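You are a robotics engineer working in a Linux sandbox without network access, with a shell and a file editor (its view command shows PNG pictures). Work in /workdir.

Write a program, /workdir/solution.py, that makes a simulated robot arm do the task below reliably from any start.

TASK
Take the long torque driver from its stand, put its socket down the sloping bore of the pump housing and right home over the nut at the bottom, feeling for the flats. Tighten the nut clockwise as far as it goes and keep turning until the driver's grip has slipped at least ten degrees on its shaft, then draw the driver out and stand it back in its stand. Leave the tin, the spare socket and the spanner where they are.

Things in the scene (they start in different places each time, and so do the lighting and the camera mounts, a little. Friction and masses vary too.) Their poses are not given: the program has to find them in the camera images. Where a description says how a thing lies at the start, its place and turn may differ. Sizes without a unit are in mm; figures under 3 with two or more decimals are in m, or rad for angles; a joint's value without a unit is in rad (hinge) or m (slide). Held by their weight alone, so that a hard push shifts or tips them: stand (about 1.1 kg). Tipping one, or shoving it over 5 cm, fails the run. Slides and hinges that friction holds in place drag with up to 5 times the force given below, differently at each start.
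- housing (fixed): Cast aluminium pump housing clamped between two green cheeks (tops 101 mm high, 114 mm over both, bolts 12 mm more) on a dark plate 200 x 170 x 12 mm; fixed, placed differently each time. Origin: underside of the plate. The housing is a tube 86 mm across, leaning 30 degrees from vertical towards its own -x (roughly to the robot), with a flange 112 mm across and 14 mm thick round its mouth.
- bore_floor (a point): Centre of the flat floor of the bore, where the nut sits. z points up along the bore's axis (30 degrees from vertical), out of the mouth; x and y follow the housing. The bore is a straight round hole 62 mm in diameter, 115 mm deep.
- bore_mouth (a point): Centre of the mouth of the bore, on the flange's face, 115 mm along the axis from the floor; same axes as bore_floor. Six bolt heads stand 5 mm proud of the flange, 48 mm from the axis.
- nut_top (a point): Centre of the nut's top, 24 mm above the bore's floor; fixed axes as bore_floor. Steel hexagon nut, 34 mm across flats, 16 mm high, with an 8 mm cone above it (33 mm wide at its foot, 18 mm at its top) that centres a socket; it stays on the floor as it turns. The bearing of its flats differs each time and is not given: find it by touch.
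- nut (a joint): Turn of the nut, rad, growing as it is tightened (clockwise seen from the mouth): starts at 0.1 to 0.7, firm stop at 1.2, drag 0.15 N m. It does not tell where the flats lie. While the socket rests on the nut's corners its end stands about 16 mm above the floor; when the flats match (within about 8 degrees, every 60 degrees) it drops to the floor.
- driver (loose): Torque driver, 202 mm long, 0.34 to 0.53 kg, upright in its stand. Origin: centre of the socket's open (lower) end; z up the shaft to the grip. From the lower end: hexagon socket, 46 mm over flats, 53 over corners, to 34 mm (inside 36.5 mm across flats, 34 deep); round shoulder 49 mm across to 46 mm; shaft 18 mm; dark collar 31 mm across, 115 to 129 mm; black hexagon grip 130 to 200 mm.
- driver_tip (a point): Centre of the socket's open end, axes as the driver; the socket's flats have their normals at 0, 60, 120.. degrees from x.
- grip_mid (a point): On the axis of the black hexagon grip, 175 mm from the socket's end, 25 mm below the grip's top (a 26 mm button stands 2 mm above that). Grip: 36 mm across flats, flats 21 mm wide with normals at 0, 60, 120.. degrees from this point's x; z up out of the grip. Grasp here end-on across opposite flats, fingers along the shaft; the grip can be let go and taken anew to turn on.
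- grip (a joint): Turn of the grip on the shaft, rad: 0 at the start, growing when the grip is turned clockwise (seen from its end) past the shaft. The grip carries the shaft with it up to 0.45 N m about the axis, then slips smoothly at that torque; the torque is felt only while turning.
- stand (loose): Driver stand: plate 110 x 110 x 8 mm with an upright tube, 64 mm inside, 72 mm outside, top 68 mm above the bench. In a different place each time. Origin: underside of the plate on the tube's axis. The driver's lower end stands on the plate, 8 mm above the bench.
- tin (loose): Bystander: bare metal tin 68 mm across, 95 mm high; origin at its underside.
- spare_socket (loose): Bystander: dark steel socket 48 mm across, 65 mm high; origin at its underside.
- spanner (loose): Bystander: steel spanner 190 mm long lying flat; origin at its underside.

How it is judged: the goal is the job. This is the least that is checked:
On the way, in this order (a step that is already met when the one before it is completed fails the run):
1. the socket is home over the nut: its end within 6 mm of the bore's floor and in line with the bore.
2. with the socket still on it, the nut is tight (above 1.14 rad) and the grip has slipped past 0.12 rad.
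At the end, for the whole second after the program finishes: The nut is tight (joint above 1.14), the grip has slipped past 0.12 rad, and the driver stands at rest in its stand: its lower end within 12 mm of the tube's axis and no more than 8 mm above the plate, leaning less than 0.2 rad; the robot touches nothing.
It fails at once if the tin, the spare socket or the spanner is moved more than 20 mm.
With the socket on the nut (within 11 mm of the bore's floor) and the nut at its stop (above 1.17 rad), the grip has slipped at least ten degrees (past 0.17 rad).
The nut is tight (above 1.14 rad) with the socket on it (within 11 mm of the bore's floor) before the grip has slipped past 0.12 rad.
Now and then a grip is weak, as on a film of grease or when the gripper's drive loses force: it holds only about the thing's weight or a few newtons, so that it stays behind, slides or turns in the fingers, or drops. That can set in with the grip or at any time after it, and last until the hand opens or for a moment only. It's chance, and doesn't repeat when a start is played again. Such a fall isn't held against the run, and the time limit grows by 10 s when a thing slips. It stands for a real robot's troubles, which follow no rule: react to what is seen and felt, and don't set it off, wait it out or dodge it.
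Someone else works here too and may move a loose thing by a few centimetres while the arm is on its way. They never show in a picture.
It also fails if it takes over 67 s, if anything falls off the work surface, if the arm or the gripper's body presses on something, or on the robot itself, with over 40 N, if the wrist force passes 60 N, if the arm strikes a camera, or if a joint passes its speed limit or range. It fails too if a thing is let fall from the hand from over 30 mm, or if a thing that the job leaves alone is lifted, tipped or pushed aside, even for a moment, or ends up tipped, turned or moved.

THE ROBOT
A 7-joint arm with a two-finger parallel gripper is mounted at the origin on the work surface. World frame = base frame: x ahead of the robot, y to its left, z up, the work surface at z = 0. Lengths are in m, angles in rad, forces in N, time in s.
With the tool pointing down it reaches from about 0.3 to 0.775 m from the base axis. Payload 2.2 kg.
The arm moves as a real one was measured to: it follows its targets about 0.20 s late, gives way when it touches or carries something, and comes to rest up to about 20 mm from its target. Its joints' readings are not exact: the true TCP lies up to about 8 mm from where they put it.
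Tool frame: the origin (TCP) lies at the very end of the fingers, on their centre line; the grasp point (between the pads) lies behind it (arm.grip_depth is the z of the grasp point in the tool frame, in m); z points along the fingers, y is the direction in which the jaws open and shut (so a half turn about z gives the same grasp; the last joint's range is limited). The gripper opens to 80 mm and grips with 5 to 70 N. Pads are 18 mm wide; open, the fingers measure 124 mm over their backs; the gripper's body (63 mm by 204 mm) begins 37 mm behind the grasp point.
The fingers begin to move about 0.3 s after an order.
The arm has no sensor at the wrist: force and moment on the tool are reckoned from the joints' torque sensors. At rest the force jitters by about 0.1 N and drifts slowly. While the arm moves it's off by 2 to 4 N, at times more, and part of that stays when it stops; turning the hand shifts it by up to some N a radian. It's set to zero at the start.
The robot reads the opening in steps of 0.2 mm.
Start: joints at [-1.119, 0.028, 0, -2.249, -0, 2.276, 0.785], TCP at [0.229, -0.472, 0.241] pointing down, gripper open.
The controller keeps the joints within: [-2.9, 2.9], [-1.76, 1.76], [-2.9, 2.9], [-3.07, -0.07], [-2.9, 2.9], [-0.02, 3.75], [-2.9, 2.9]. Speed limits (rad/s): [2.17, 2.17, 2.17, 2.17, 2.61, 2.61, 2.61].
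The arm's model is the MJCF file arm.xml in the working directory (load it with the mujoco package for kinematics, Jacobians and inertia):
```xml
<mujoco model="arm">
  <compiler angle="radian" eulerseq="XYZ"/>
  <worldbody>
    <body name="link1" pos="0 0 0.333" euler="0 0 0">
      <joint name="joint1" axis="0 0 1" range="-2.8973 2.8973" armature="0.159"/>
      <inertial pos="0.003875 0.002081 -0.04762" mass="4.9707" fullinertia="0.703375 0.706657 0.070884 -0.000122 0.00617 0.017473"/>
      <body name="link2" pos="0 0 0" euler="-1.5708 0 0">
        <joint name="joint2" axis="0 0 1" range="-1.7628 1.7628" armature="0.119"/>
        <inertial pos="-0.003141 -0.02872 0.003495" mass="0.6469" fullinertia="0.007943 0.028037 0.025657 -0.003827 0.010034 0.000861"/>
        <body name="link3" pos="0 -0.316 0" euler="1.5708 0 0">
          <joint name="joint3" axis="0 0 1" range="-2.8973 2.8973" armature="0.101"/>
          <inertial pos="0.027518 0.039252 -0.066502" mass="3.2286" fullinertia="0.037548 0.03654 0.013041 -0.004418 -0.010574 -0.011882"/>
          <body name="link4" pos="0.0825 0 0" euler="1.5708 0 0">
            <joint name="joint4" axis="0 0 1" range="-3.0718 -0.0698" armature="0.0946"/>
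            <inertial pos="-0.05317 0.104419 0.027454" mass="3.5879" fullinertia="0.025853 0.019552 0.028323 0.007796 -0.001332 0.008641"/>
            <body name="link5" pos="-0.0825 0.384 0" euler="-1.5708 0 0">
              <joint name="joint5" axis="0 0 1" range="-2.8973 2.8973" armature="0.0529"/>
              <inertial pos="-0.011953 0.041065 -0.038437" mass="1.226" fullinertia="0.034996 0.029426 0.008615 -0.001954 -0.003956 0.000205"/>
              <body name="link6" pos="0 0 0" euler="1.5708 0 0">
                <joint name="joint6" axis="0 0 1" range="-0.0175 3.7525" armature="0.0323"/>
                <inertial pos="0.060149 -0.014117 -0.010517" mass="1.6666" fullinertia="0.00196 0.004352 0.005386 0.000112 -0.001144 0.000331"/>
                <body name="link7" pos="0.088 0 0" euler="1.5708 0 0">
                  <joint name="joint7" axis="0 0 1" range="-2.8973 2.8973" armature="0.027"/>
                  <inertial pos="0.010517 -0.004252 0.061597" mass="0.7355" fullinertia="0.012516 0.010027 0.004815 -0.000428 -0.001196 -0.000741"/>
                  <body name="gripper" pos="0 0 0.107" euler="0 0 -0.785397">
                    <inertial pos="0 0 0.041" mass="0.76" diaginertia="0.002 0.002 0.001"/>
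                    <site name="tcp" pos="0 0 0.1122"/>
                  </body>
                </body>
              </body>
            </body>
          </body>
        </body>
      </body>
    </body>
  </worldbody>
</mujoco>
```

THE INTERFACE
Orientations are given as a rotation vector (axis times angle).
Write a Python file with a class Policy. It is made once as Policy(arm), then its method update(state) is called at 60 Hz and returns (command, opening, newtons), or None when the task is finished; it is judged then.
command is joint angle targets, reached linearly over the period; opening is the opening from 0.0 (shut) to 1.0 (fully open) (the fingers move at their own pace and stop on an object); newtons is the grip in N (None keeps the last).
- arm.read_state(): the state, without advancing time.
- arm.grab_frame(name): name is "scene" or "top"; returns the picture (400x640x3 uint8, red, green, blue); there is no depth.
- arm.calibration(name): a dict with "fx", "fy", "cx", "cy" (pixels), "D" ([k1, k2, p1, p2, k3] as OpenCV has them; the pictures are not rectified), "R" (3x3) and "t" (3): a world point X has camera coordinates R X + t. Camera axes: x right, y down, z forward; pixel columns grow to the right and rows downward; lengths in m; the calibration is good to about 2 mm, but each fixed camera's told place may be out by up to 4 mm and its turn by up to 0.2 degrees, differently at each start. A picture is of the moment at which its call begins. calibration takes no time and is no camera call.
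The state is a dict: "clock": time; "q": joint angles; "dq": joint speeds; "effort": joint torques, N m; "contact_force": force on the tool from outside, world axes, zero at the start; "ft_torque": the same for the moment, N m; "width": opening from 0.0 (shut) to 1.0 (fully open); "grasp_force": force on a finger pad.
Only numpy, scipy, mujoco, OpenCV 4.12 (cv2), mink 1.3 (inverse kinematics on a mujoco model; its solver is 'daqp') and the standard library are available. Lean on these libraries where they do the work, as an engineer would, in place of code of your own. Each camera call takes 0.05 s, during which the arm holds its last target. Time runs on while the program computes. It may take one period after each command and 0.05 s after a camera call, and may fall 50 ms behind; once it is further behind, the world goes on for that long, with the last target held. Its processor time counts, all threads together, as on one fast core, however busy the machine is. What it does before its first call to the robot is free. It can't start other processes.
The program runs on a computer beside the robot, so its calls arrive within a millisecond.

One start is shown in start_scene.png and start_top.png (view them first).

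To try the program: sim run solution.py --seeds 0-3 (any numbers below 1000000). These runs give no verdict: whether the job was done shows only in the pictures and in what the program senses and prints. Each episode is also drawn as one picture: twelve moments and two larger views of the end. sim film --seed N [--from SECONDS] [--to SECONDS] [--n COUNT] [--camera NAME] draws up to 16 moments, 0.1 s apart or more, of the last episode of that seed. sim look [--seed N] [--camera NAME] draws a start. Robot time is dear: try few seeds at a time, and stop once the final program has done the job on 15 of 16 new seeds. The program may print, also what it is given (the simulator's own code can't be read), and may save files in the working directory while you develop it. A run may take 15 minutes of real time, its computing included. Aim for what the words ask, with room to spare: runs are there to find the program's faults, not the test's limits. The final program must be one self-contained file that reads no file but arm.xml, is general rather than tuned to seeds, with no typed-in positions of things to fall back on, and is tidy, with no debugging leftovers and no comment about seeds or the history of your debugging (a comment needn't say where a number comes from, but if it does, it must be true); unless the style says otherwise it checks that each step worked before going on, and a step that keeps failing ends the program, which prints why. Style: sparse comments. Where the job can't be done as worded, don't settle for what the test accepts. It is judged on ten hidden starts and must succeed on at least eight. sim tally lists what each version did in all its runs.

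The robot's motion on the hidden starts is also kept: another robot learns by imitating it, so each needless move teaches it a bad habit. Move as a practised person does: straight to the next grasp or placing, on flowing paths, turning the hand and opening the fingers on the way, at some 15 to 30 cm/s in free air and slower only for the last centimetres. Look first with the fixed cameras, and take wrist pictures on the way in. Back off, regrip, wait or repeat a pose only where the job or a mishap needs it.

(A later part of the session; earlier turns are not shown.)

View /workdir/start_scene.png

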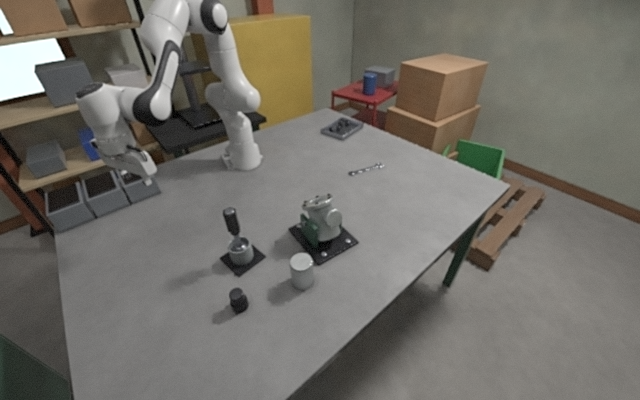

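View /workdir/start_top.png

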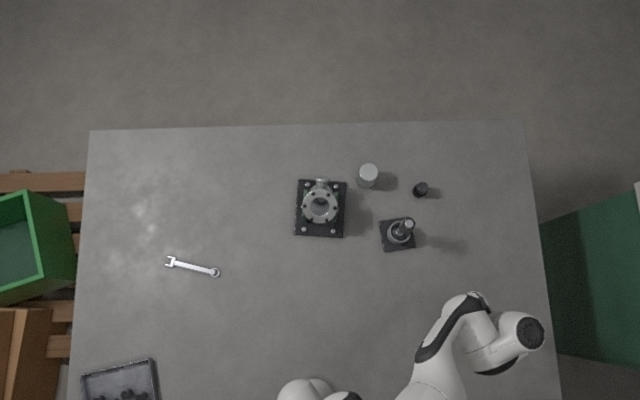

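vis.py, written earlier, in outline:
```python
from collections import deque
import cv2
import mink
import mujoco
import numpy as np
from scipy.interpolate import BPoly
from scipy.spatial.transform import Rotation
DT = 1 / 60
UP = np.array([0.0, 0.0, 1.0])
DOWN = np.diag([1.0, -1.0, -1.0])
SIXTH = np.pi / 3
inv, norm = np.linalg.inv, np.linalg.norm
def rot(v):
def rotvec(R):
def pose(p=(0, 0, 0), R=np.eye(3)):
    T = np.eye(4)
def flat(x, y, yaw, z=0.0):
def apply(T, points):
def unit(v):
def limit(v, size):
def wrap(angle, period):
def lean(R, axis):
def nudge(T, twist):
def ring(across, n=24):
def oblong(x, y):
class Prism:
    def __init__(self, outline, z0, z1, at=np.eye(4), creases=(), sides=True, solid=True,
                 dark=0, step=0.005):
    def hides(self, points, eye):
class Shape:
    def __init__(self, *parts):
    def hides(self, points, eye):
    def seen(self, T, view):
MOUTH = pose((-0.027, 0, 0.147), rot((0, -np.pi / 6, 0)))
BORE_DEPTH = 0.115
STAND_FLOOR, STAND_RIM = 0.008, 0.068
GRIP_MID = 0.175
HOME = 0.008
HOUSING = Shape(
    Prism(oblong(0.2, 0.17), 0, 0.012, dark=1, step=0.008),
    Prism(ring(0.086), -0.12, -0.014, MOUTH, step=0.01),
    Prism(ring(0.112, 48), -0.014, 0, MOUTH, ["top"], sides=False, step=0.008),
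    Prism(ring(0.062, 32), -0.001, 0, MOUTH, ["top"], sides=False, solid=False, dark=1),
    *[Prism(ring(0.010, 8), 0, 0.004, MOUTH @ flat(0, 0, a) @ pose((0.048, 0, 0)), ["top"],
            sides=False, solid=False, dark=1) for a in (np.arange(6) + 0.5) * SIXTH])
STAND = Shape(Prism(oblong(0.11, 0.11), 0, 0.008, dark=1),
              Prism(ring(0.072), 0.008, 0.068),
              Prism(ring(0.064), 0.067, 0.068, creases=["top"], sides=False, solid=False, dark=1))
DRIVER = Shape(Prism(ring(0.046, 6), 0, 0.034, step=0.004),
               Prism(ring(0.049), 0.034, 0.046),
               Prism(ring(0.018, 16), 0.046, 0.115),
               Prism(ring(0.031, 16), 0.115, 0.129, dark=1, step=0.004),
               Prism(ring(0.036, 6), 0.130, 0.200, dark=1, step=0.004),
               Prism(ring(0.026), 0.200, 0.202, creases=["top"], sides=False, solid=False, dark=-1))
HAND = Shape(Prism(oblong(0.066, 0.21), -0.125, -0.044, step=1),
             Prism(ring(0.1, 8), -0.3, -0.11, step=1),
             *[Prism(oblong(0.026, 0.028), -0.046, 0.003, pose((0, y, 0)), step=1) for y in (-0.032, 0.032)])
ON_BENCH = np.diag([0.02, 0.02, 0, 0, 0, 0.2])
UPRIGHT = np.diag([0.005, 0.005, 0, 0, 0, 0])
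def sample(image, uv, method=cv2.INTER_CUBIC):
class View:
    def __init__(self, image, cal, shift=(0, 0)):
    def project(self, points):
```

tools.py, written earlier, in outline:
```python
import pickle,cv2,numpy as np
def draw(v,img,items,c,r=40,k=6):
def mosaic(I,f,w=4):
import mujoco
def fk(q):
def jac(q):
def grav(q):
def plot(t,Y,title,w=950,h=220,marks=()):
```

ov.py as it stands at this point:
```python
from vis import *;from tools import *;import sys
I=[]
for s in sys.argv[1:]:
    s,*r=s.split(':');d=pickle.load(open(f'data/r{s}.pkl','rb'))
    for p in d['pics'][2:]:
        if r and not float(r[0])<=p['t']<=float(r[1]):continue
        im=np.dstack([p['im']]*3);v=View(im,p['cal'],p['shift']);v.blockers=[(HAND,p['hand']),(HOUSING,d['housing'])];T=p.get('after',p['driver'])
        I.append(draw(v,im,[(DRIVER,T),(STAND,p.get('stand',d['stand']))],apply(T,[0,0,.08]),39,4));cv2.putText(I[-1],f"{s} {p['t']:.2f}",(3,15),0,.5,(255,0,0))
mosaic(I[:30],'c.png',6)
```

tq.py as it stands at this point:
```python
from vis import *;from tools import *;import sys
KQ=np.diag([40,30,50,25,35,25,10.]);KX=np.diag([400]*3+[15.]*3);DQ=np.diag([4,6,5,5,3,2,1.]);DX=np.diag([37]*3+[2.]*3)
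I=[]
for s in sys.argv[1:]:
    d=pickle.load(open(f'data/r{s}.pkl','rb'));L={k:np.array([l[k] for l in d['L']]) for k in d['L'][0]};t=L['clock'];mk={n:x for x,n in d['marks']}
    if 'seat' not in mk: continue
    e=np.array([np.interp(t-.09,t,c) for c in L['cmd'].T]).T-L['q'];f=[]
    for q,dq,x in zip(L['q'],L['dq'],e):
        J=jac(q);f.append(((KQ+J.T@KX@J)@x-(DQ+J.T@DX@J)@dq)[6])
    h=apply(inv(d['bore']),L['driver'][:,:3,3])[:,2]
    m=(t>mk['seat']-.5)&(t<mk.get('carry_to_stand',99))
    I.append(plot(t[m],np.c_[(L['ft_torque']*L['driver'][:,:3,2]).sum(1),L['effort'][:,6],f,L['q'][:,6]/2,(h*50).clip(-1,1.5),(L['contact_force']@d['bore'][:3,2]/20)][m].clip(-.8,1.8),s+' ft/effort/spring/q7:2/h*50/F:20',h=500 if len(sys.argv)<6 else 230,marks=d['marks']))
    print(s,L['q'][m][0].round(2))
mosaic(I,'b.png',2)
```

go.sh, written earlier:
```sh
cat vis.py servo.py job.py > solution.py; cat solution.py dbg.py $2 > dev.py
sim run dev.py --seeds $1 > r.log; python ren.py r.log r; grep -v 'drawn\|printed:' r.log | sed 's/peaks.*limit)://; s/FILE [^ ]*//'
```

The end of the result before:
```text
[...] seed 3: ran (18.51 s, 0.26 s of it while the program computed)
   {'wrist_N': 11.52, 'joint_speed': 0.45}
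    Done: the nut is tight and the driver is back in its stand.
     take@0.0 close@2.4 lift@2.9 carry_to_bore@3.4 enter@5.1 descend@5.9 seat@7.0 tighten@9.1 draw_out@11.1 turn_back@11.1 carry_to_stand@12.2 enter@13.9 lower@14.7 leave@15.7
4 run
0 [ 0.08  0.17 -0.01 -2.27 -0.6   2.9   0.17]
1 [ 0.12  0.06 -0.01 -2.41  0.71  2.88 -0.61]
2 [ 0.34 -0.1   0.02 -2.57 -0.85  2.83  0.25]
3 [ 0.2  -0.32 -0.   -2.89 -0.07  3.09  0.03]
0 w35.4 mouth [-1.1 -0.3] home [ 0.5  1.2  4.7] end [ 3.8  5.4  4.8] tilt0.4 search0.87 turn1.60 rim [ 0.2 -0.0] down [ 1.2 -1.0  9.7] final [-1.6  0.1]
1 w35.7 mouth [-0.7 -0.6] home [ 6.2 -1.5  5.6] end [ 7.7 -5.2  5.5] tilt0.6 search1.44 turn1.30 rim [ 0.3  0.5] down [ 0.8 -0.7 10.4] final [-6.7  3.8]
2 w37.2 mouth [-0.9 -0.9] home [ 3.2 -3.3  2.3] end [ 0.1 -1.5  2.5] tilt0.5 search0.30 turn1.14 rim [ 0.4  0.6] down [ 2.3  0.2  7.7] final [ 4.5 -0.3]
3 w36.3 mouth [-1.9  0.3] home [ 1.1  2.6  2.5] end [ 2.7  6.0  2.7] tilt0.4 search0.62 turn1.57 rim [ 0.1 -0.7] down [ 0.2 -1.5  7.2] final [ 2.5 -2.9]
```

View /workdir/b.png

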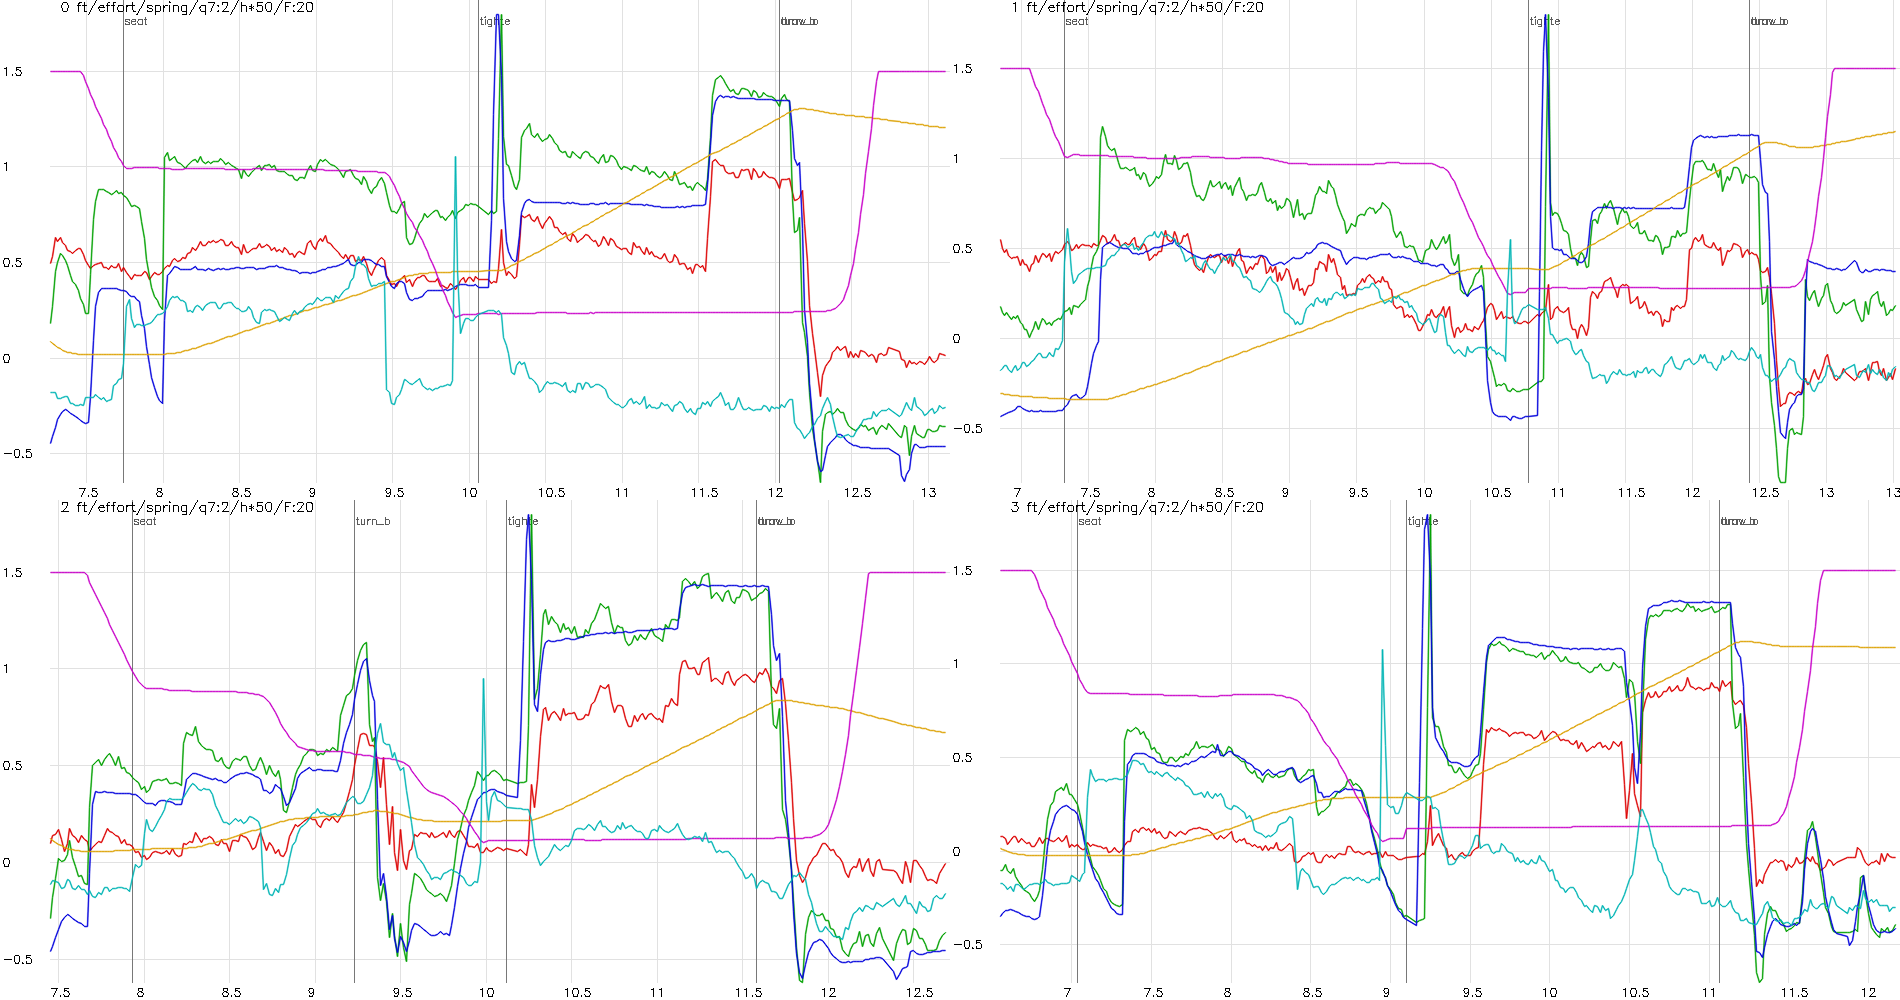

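```bash
cd /workdir; cat > raw.py <<'E'
from vis import *;from tools import *;import sys
np.set_printoptions(precision=1,suppress=True,linewidth=200,sign=' ',floatmode='fixed')
PH=pose((0,0,.1662),DOWN@rot(UP*SIXTH/2))
for s in sys.argv[1:]:
    d=pickle.load(open(f'data/r{s}.pkl','rb'));L={k:np.array([l[k] for l in d['L']]) for k in d['L'][0]};t=L['clock'];mk={n:np.searchsorted(t,x) for x,n in d['marks'][::-1]}
    print('seed',s,'shifts',{p['name']:p['shift'] for p in d['pics']})
    for p in d['pics'][2:]:
        i=min(np.searchsorted(t,p['t']),len(t)-1)
        if not L['holding'][i]:continue
        F=fk(L['q'][i]);T=F@PH;v=View(np.dstack([p['im']]*3),p['cal'],p['shift']);v.blockers=[(HAND,F),(HOUSING,d['housing']),(STAND,d['stand'])]
        if norm((T-d['stand'])[:2,3])>.1:v.backdrop=d['pics'][p['name']=='scene']['im'].astype('f4')
        r=unit(T[:3,3]-v.eye);a=unit(np.cross(r,T[:3,2]));b=np.cross(a,r);z=0*a
        D,u,c=fit(DRIVER,T,[v],np.c_[np.r_[a,z]*.005,np.r_[b,z]*.005,np.r_[z,r]*.02],0,(2,1.5,1,1,.8,.8))
        e=(p['after']-T)[:3,3]*1e3
        print('%5.1f %5s'%(p['t'],p['name']),'meas',u[:3]*[5,5,1.15],'est',np.array([e@a,e@b,e@r]),'r',r,'toolx',F[:3,0],'v',np.array([a,b])@jac(L['q'][i])[:3]@L['dq'][i])
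    for i in np.linspace(mk['tighten']+30,mk['draw_out'],3).astype(int):
        F=fk(L['q'][i]);T=F@PH;r=unit(T[:3,3]+.1*T[:3,2]-v.eye);a=unit(np.cross(r,T[:3,2]));b=np.cross(a,r);e=(d['bore']-T)[:3,3]*1e3
        print('  contact    ',np.array([e@a,e@b,e@r]),'world',e,'toolx',F[:3,0])
E
python raw.py 0 1 2 3; python ov.py 1 0:4:6 3:4:6; for i in 0 1 2 3; do cp data/r$i.pkl data/rk$i.pkl; done
cat > slow.py <<'E'
_p=Policy.press
Policy.press=lambda s,n,r,*a:_p(s,n,.3 if r==.9 else r,*a)
E
sh go.sh 2 slow.py; python tq.py k2 2
```

View /workdir/b.png

View /workdir/c.png

```text
seed 0 shifts {'top': array([ 0.2, -1.0]), 'scene': array([-1.0, -1.2])}
  3.8 scene meas [ 1.2  2.5  0.4] est [ 1.0  1.4  1.7] r [-0.6  0.3 -0.8] toolx [ 0.7 -0.7 -0.0] v [ 0.0  0.1]
  4.7 scene meas [ 2.9  2.3  0.1] est [ 2.6  1.8 -0.1] r [-0.6  0.4 -0.7] toolx [ 0.9 -0.3  0.2] v [ 0.2  0.2]
  4.9   top meas [ 4.9  0.6  0.1] est [ 3.8  0.7 -2.1] r [ 0.2 -0.0 -1.0] toolx [ 0.9  0.0  0.4] v [ 0.2  0.2]
  5.1   top meas [ 2.0  1.8 -0.3] est [ 3.7  0.9 -2.0] r [ 0.2  0.0 -1.0] toolx [ 0.9  0.2  0.4] v [ 0.2  0.2]
  5.3 scene meas [ 3.2  2.9 -0.1] est [ 3.6  2.7  0.8] r [-0.5  0.6 -0.6] toolx [ 0.9  0.2  0.4] v [ 0.1 -0.1]
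 10.1 scene meas [ 2.3  3.0  0.4] est [ 4.4  3.4  1.4] r [-0.4  0.5 -0.7] toolx [ 0.8  0.5  0.4] v [-0.0  0.0]
 12.7 scene meas [-3.5 -0.1  0.4] est [-2.9  2.5  0.3] r [-0.5  0.6 -0.7] toolx [ 0.4 -0.9  0.3] v [-0.0  0.2]
 13.8 scene meas [-1.6  1.7 -0.0] est [-2.3  1.8  0.7] r [-0.6  0.5 -0.6] toolx [ 0.4 -0.9  0.2] v [-0.2 -0.1]
 14.1 scene meas [-0.9  2.4  0.6] est [-1.5  1.7  0.8] r [-0.6  0.4 -0.7] toolx [ 0.4 -0.9  0.1] v [-0.2 -0.2]
 14.3 scene meas [-0.6  1.8  0.5] est [-1.0  1.5  0.7] r [-0.6  0.4 -0.7] toolx [ 0.5 -0.9  0.0] v [-0.2 -0.2]
 14.5 scene meas [-0.5  1.4  0.6] est [-0.9  1.3  0.7] r [-0.6  0.3 -0.7] toolx [ 0.5 -0.9 -0.0] v [-0.1 -0.2]
  contact     [ 2.6 -1.6  2.1] world [ 1.5  2.8 -1.9] toolx [ 0.9  0.2  0.5]
  contact     [-1.4 -2.0  0.6] world [ 0.2 -1.3 -2.2] toolx [ 0.8 -0.4  0.5]
  contact     [-5.7 -1.5  2.3] world [-3.4 -3.5 -4.0] toolx [ 0.4 -0.9  0.3]
seed 1 shifts {'top': array([-0.9,  0.4]), 'scene': array([-0.2,  1.1])}
  3.4 scene meas [ 1.3  0.1  0.9] est [ 2.0 -0.2  0.9] r [-0.7  0.2 -0.7] toolx [ 0.9 -0.5  0.0] v [-0.0  0.1]
  4.6 scene meas [ 5.4  1.9  0.3] est [ 5.1  1.1  0.5] r [-0.7  0.4 -0.6] toolx [ 0.9  0.4  0.3] v [ 0.2  0.0]
  4.8   top meas [ 3.7 -0.3 -0.1] est [ 4.2 -4.6 -2.1] r [ 0.2 -0.0 -1.0] toolx [ 0.7  0.6  0.4] v [ 0.2 -0.1]
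  5.0   top meas [ 3.3  0.6 -0.4] est [ 5.3 -5.0 -2.2] r [ 0.2  0.0 -1.0] toolx [ 0.6  0.7  0.4] v [ 0.1 -0.2]
  5.2 scene meas [ 6.7  4.3 -0.6] est [ 7.4  3.2  2.7] r [-0.6  0.6 -0.6] toolx [ 0.5  0.7  0.5] v [ 0.1 -0.1]
 10.8 scene meas [-1.2  3.2 -0.1] est [-1.5  2.2 -1.4] r [-0.5  0.6 -0.7] toolx [ 0.8 -0.6  0.2] v [-0.0 -0.0]
 13.1 scene meas [-3.7 -3.0 -0.4] est [-8.3  6.4  5.1] r [-0.5  0.6 -0.6] toolx [-0.3 -0.9 -0.4] v [-0.0  0.1]
 14.6 scene meas [-1.1  4.7 -0.6] est [-5.9  5.2  5.8] r [-0.7  0.4 -0.6] toolx [-0.4 -0.9 -0.2] v [-0.2 -0.0]
 14.9 scene meas [-0.0  4.5 -0.8] est [-4.0  6.1  6.2] r [-0.7  0.3 -0.6] toolx [-0.4 -0.9 -0.1] v [-0.2 -0.1]
 15.1 scene meas [ 0.7  5.1 -0.3] est [-3.1  6.5  5.6] r [-0.7  0.2 -0.6] toolx [-0.4 -0.9 -0.0] v [-0.2 -0.2]
 15.3 scene meas [ 0.3  4.9 -0.3] est [-1.4  7.0  6.0] r [-0.7  0.2 -0.7] toolx [-0.4 -0.9 -0.0] v [-0.1 -0.2]
  contact     [-8.2 -0.6  6.0] world [-6.3 -2.9 -7.5] toolx [ 0.6 -0.8  0.1]
  contact     [-10.3   1.6  10.4] world [-11.1  -1.9  -9.6] toolx [ 0.2 -1.0 -0.2]
  contact     [-10.7   3.6  14.8] world [-15.0   0.5 -11.0] toolx [-0.3 -0.9 -0.4]
seed 2 shifts {'top': array([ 0.2, -1.1]), 'scene': array([-0.4, -0.7])}
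  3.7 scene meas [ 1.7  1.7  1.2] est [ 2.8  0.6  1.2] r [-0.7  0.3 -0.7] toolx [ 0.9 -0.5  0.0] v [ 0.0  0.1]
  4.6 scene meas [ 0.7 -0.6 -0.1] est [ 1.0 -0.4  2.7] r [-0.7  0.5 -0.5] toolx [ 1.0 -0.1  0.3] v [ 0.2  0.2]
  4.8   top meas [ 0.7  1.1  0.1] est [ 0.5  1.8  1.9] r [ 0.1  0.0 -1.0] toolx [ 0.9  0.1  0.4] v [ 0.2  0.2]
  5.0   top meas [-1.3  1.8 -0.3] est [-0.3  1.6  2.2] r [ 0.1  0.1 -1.0] toolx [ 0.9  0.2  0.4] v [ 0.2  0.1]
  5.2 scene meas [-1.8  0.5  0.3] est [-1.2 -0.2  2.3] r [-0.6  0.6 -0.5] toolx [ 0.8  0.3  0.5] v [ 0.1 -0.1]
 10.1 scene meas [ 1.4 -0.7  0.2] est [ 1.0 -0.3 -0.1] r [-0.5  0.6 -0.6] toolx [-0.0  1.0 -0.1] v [-0.0  0.0]
 12.3 scene meas [ 1.0  1.0  0.3] est [-0.0  0.4  2.3] r [-0.5  0.6 -0.6] toolx [ 0.8  0.4  0.4] v [ 0.0  0.2]
 13.4 scene meas [ 3.5 -0.3  0.3] est [-0.2 -0.1  1.7] r [-0.7  0.5 -0.5] toolx [ 0.9  0.4  0.3] v [-0.2 -0.1]
 13.7 scene meas [ 6.2  1.0 -0.4] est [ 3.7  0.5  2.4] r [-0.7  0.5 -0.5] toolx [ 0.9  0.4  0.1] v [-0.2 -0.2]
 14.0 scene meas [ 7.2  0.7 -0.4] est [ 4.6  0.5  1.8] r [-0.7  0.4 -0.6] toolx [ 0.9  0.4  0.0] v [-0.2 -0.2]
 14.1 scene meas [ 7.1  1.2 -0.4] est [ 6.6  0.8  1.9] r [-0.7  0.4 -0.6] toolx [ 0.9  0.4  0.0] v [-0.1 -0.2]
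  contact     [ 1.6 -1.9  5.1] world [-1.0  4.0 -3.9] toolx [ 0.3  1.0  0.1]
  contact     [ 1.1 -2.1  4.1] world [-0.5  3.0 -3.6] toolx [ 0.6  0.8  0.3]
  contact     [ 0.7 -2.3  3.4] world [-0.2  2.3 -3.5] toolx [ 0.8  0.5  0.4]
seed 3 shifts {'top': array([ 0.6, -0.5]), 'scene': array([-0.1, -0.2])}
  3.3 scene meas [ 0.6  1.2  0.4] est [ 0.9  0.5  1.1] r [-0.7  0.3 -0.7] toolx [ 0.8 -0.6  0.0] v [-0.0  0.1]
  4.3 scene meas [ 2.6 -1.1  0.3] est [ 2.1 -0.7  1.0] r [-0.7  0.4 -0.5] toolx [ 1.0  0.0  0.3] v [ 0.2  0.1]
  4.5   top meas [ 2.7  1.9  0.2] est [ 2.9  0.6  1.3] r [ 0.1 -0.0 -1.0] toolx [ 0.9  0.3  0.4] v [ 0.2 -0.0]
  4.7   top meas [ 2.8  0.9 -0.3] est [ 3.0  0.8  1.4] r [ 0.1  0.0 -1.0] toolx [ 0.7  0.5  0.4] v [ 0.2 -0.1]
  4.9 scene meas [ 0.3 -0.1 -0.4] est [ 0.9 -0.2  3.1] r [-0.7  0.5 -0.5] toolx [ 0.7  0.5  0.5] v [ 0.1 -0.1]
  9.1 scene meas [-2.3  3.6 -0.2] est [-0.7  1.8  2.9] r [-0.6  0.6 -0.6] toolx [ 0.8  0.4  0.5] v [ 0.0 -0.0]
 11.8 scene meas [-4.8 -2.5 -0.3] est [-8.4  1.3  2.4] r [-0.6  0.6 -0.6] toolx [ 0.4 -0.9  0.1] v [-0.0  0.1]
 13.0 scene meas [-5.0 -1.6  0.5] est [-4.7 -0.7  3.2] r [-0.7  0.5 -0.5] toolx [ 0.4 -0.9  0.1] v [-0.2 -0.0]
 13.2 scene meas [-2.8 -1.0  1.0] est [-3.3 -0.8  3.1] r [-0.8  0.4 -0.5] toolx [ 0.4 -0.9  0.0] v [-0.2 -0.1]
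 13.5 scene meas [-2.8 -1.6  1.2] est [-2.3 -0.5  3.2] r [-0.8  0.3 -0.6] toolx [ 0.4 -0.9  0.0] v [-0.2 -0.2]
 13.7 scene meas [-2.6 -1.5  1.0] est [-2.5 -0.8  2.8] r [-0.8  0.3 -0.6] toolx [ 0.4 -0.9 -0.0] v [-0.1 -0.2]
  contact     [-3.8 -1.3  2.1] world [-2.1 -2.1 -3.4] toolx [ 0.9  0.1  0.5]
  contact     [-6.2 -1.6  0.8] world [-2.1 -4.7 -3.9] toolx [ 0.8 -0.5  0.4]
  contact     [-10.1  -1.7   0.6] world [-3.7 -8.1 -5.2] toolx [ 0.4 -0.9  0.1]
seed 2: ran (21.43 s, 0.27 s of it while the program computed)
   {'wrist_N': 11.48, 'joint_speed': 0.58}
    Done: the nut is tight and the driver is back in its stand.
     take@0.0 close@2.8 lift@3.3 carry_to_bore@3.8 enter@5.4 descend@6.2 seat@7.9 turn_back@9.2 tighten@10.0 draw_out@14.1 turn_back@14.1 carry_to_stand@15.2 enter@16.8 lower@17.7 leave@18.6
1 run
k2 [ 0.34 -0.1   0.02 -2.57 -0.85  2.83  0.25]
2 [ 0.34 -0.1   0.02 -2.57 -0.86  2.83  0.25]
```

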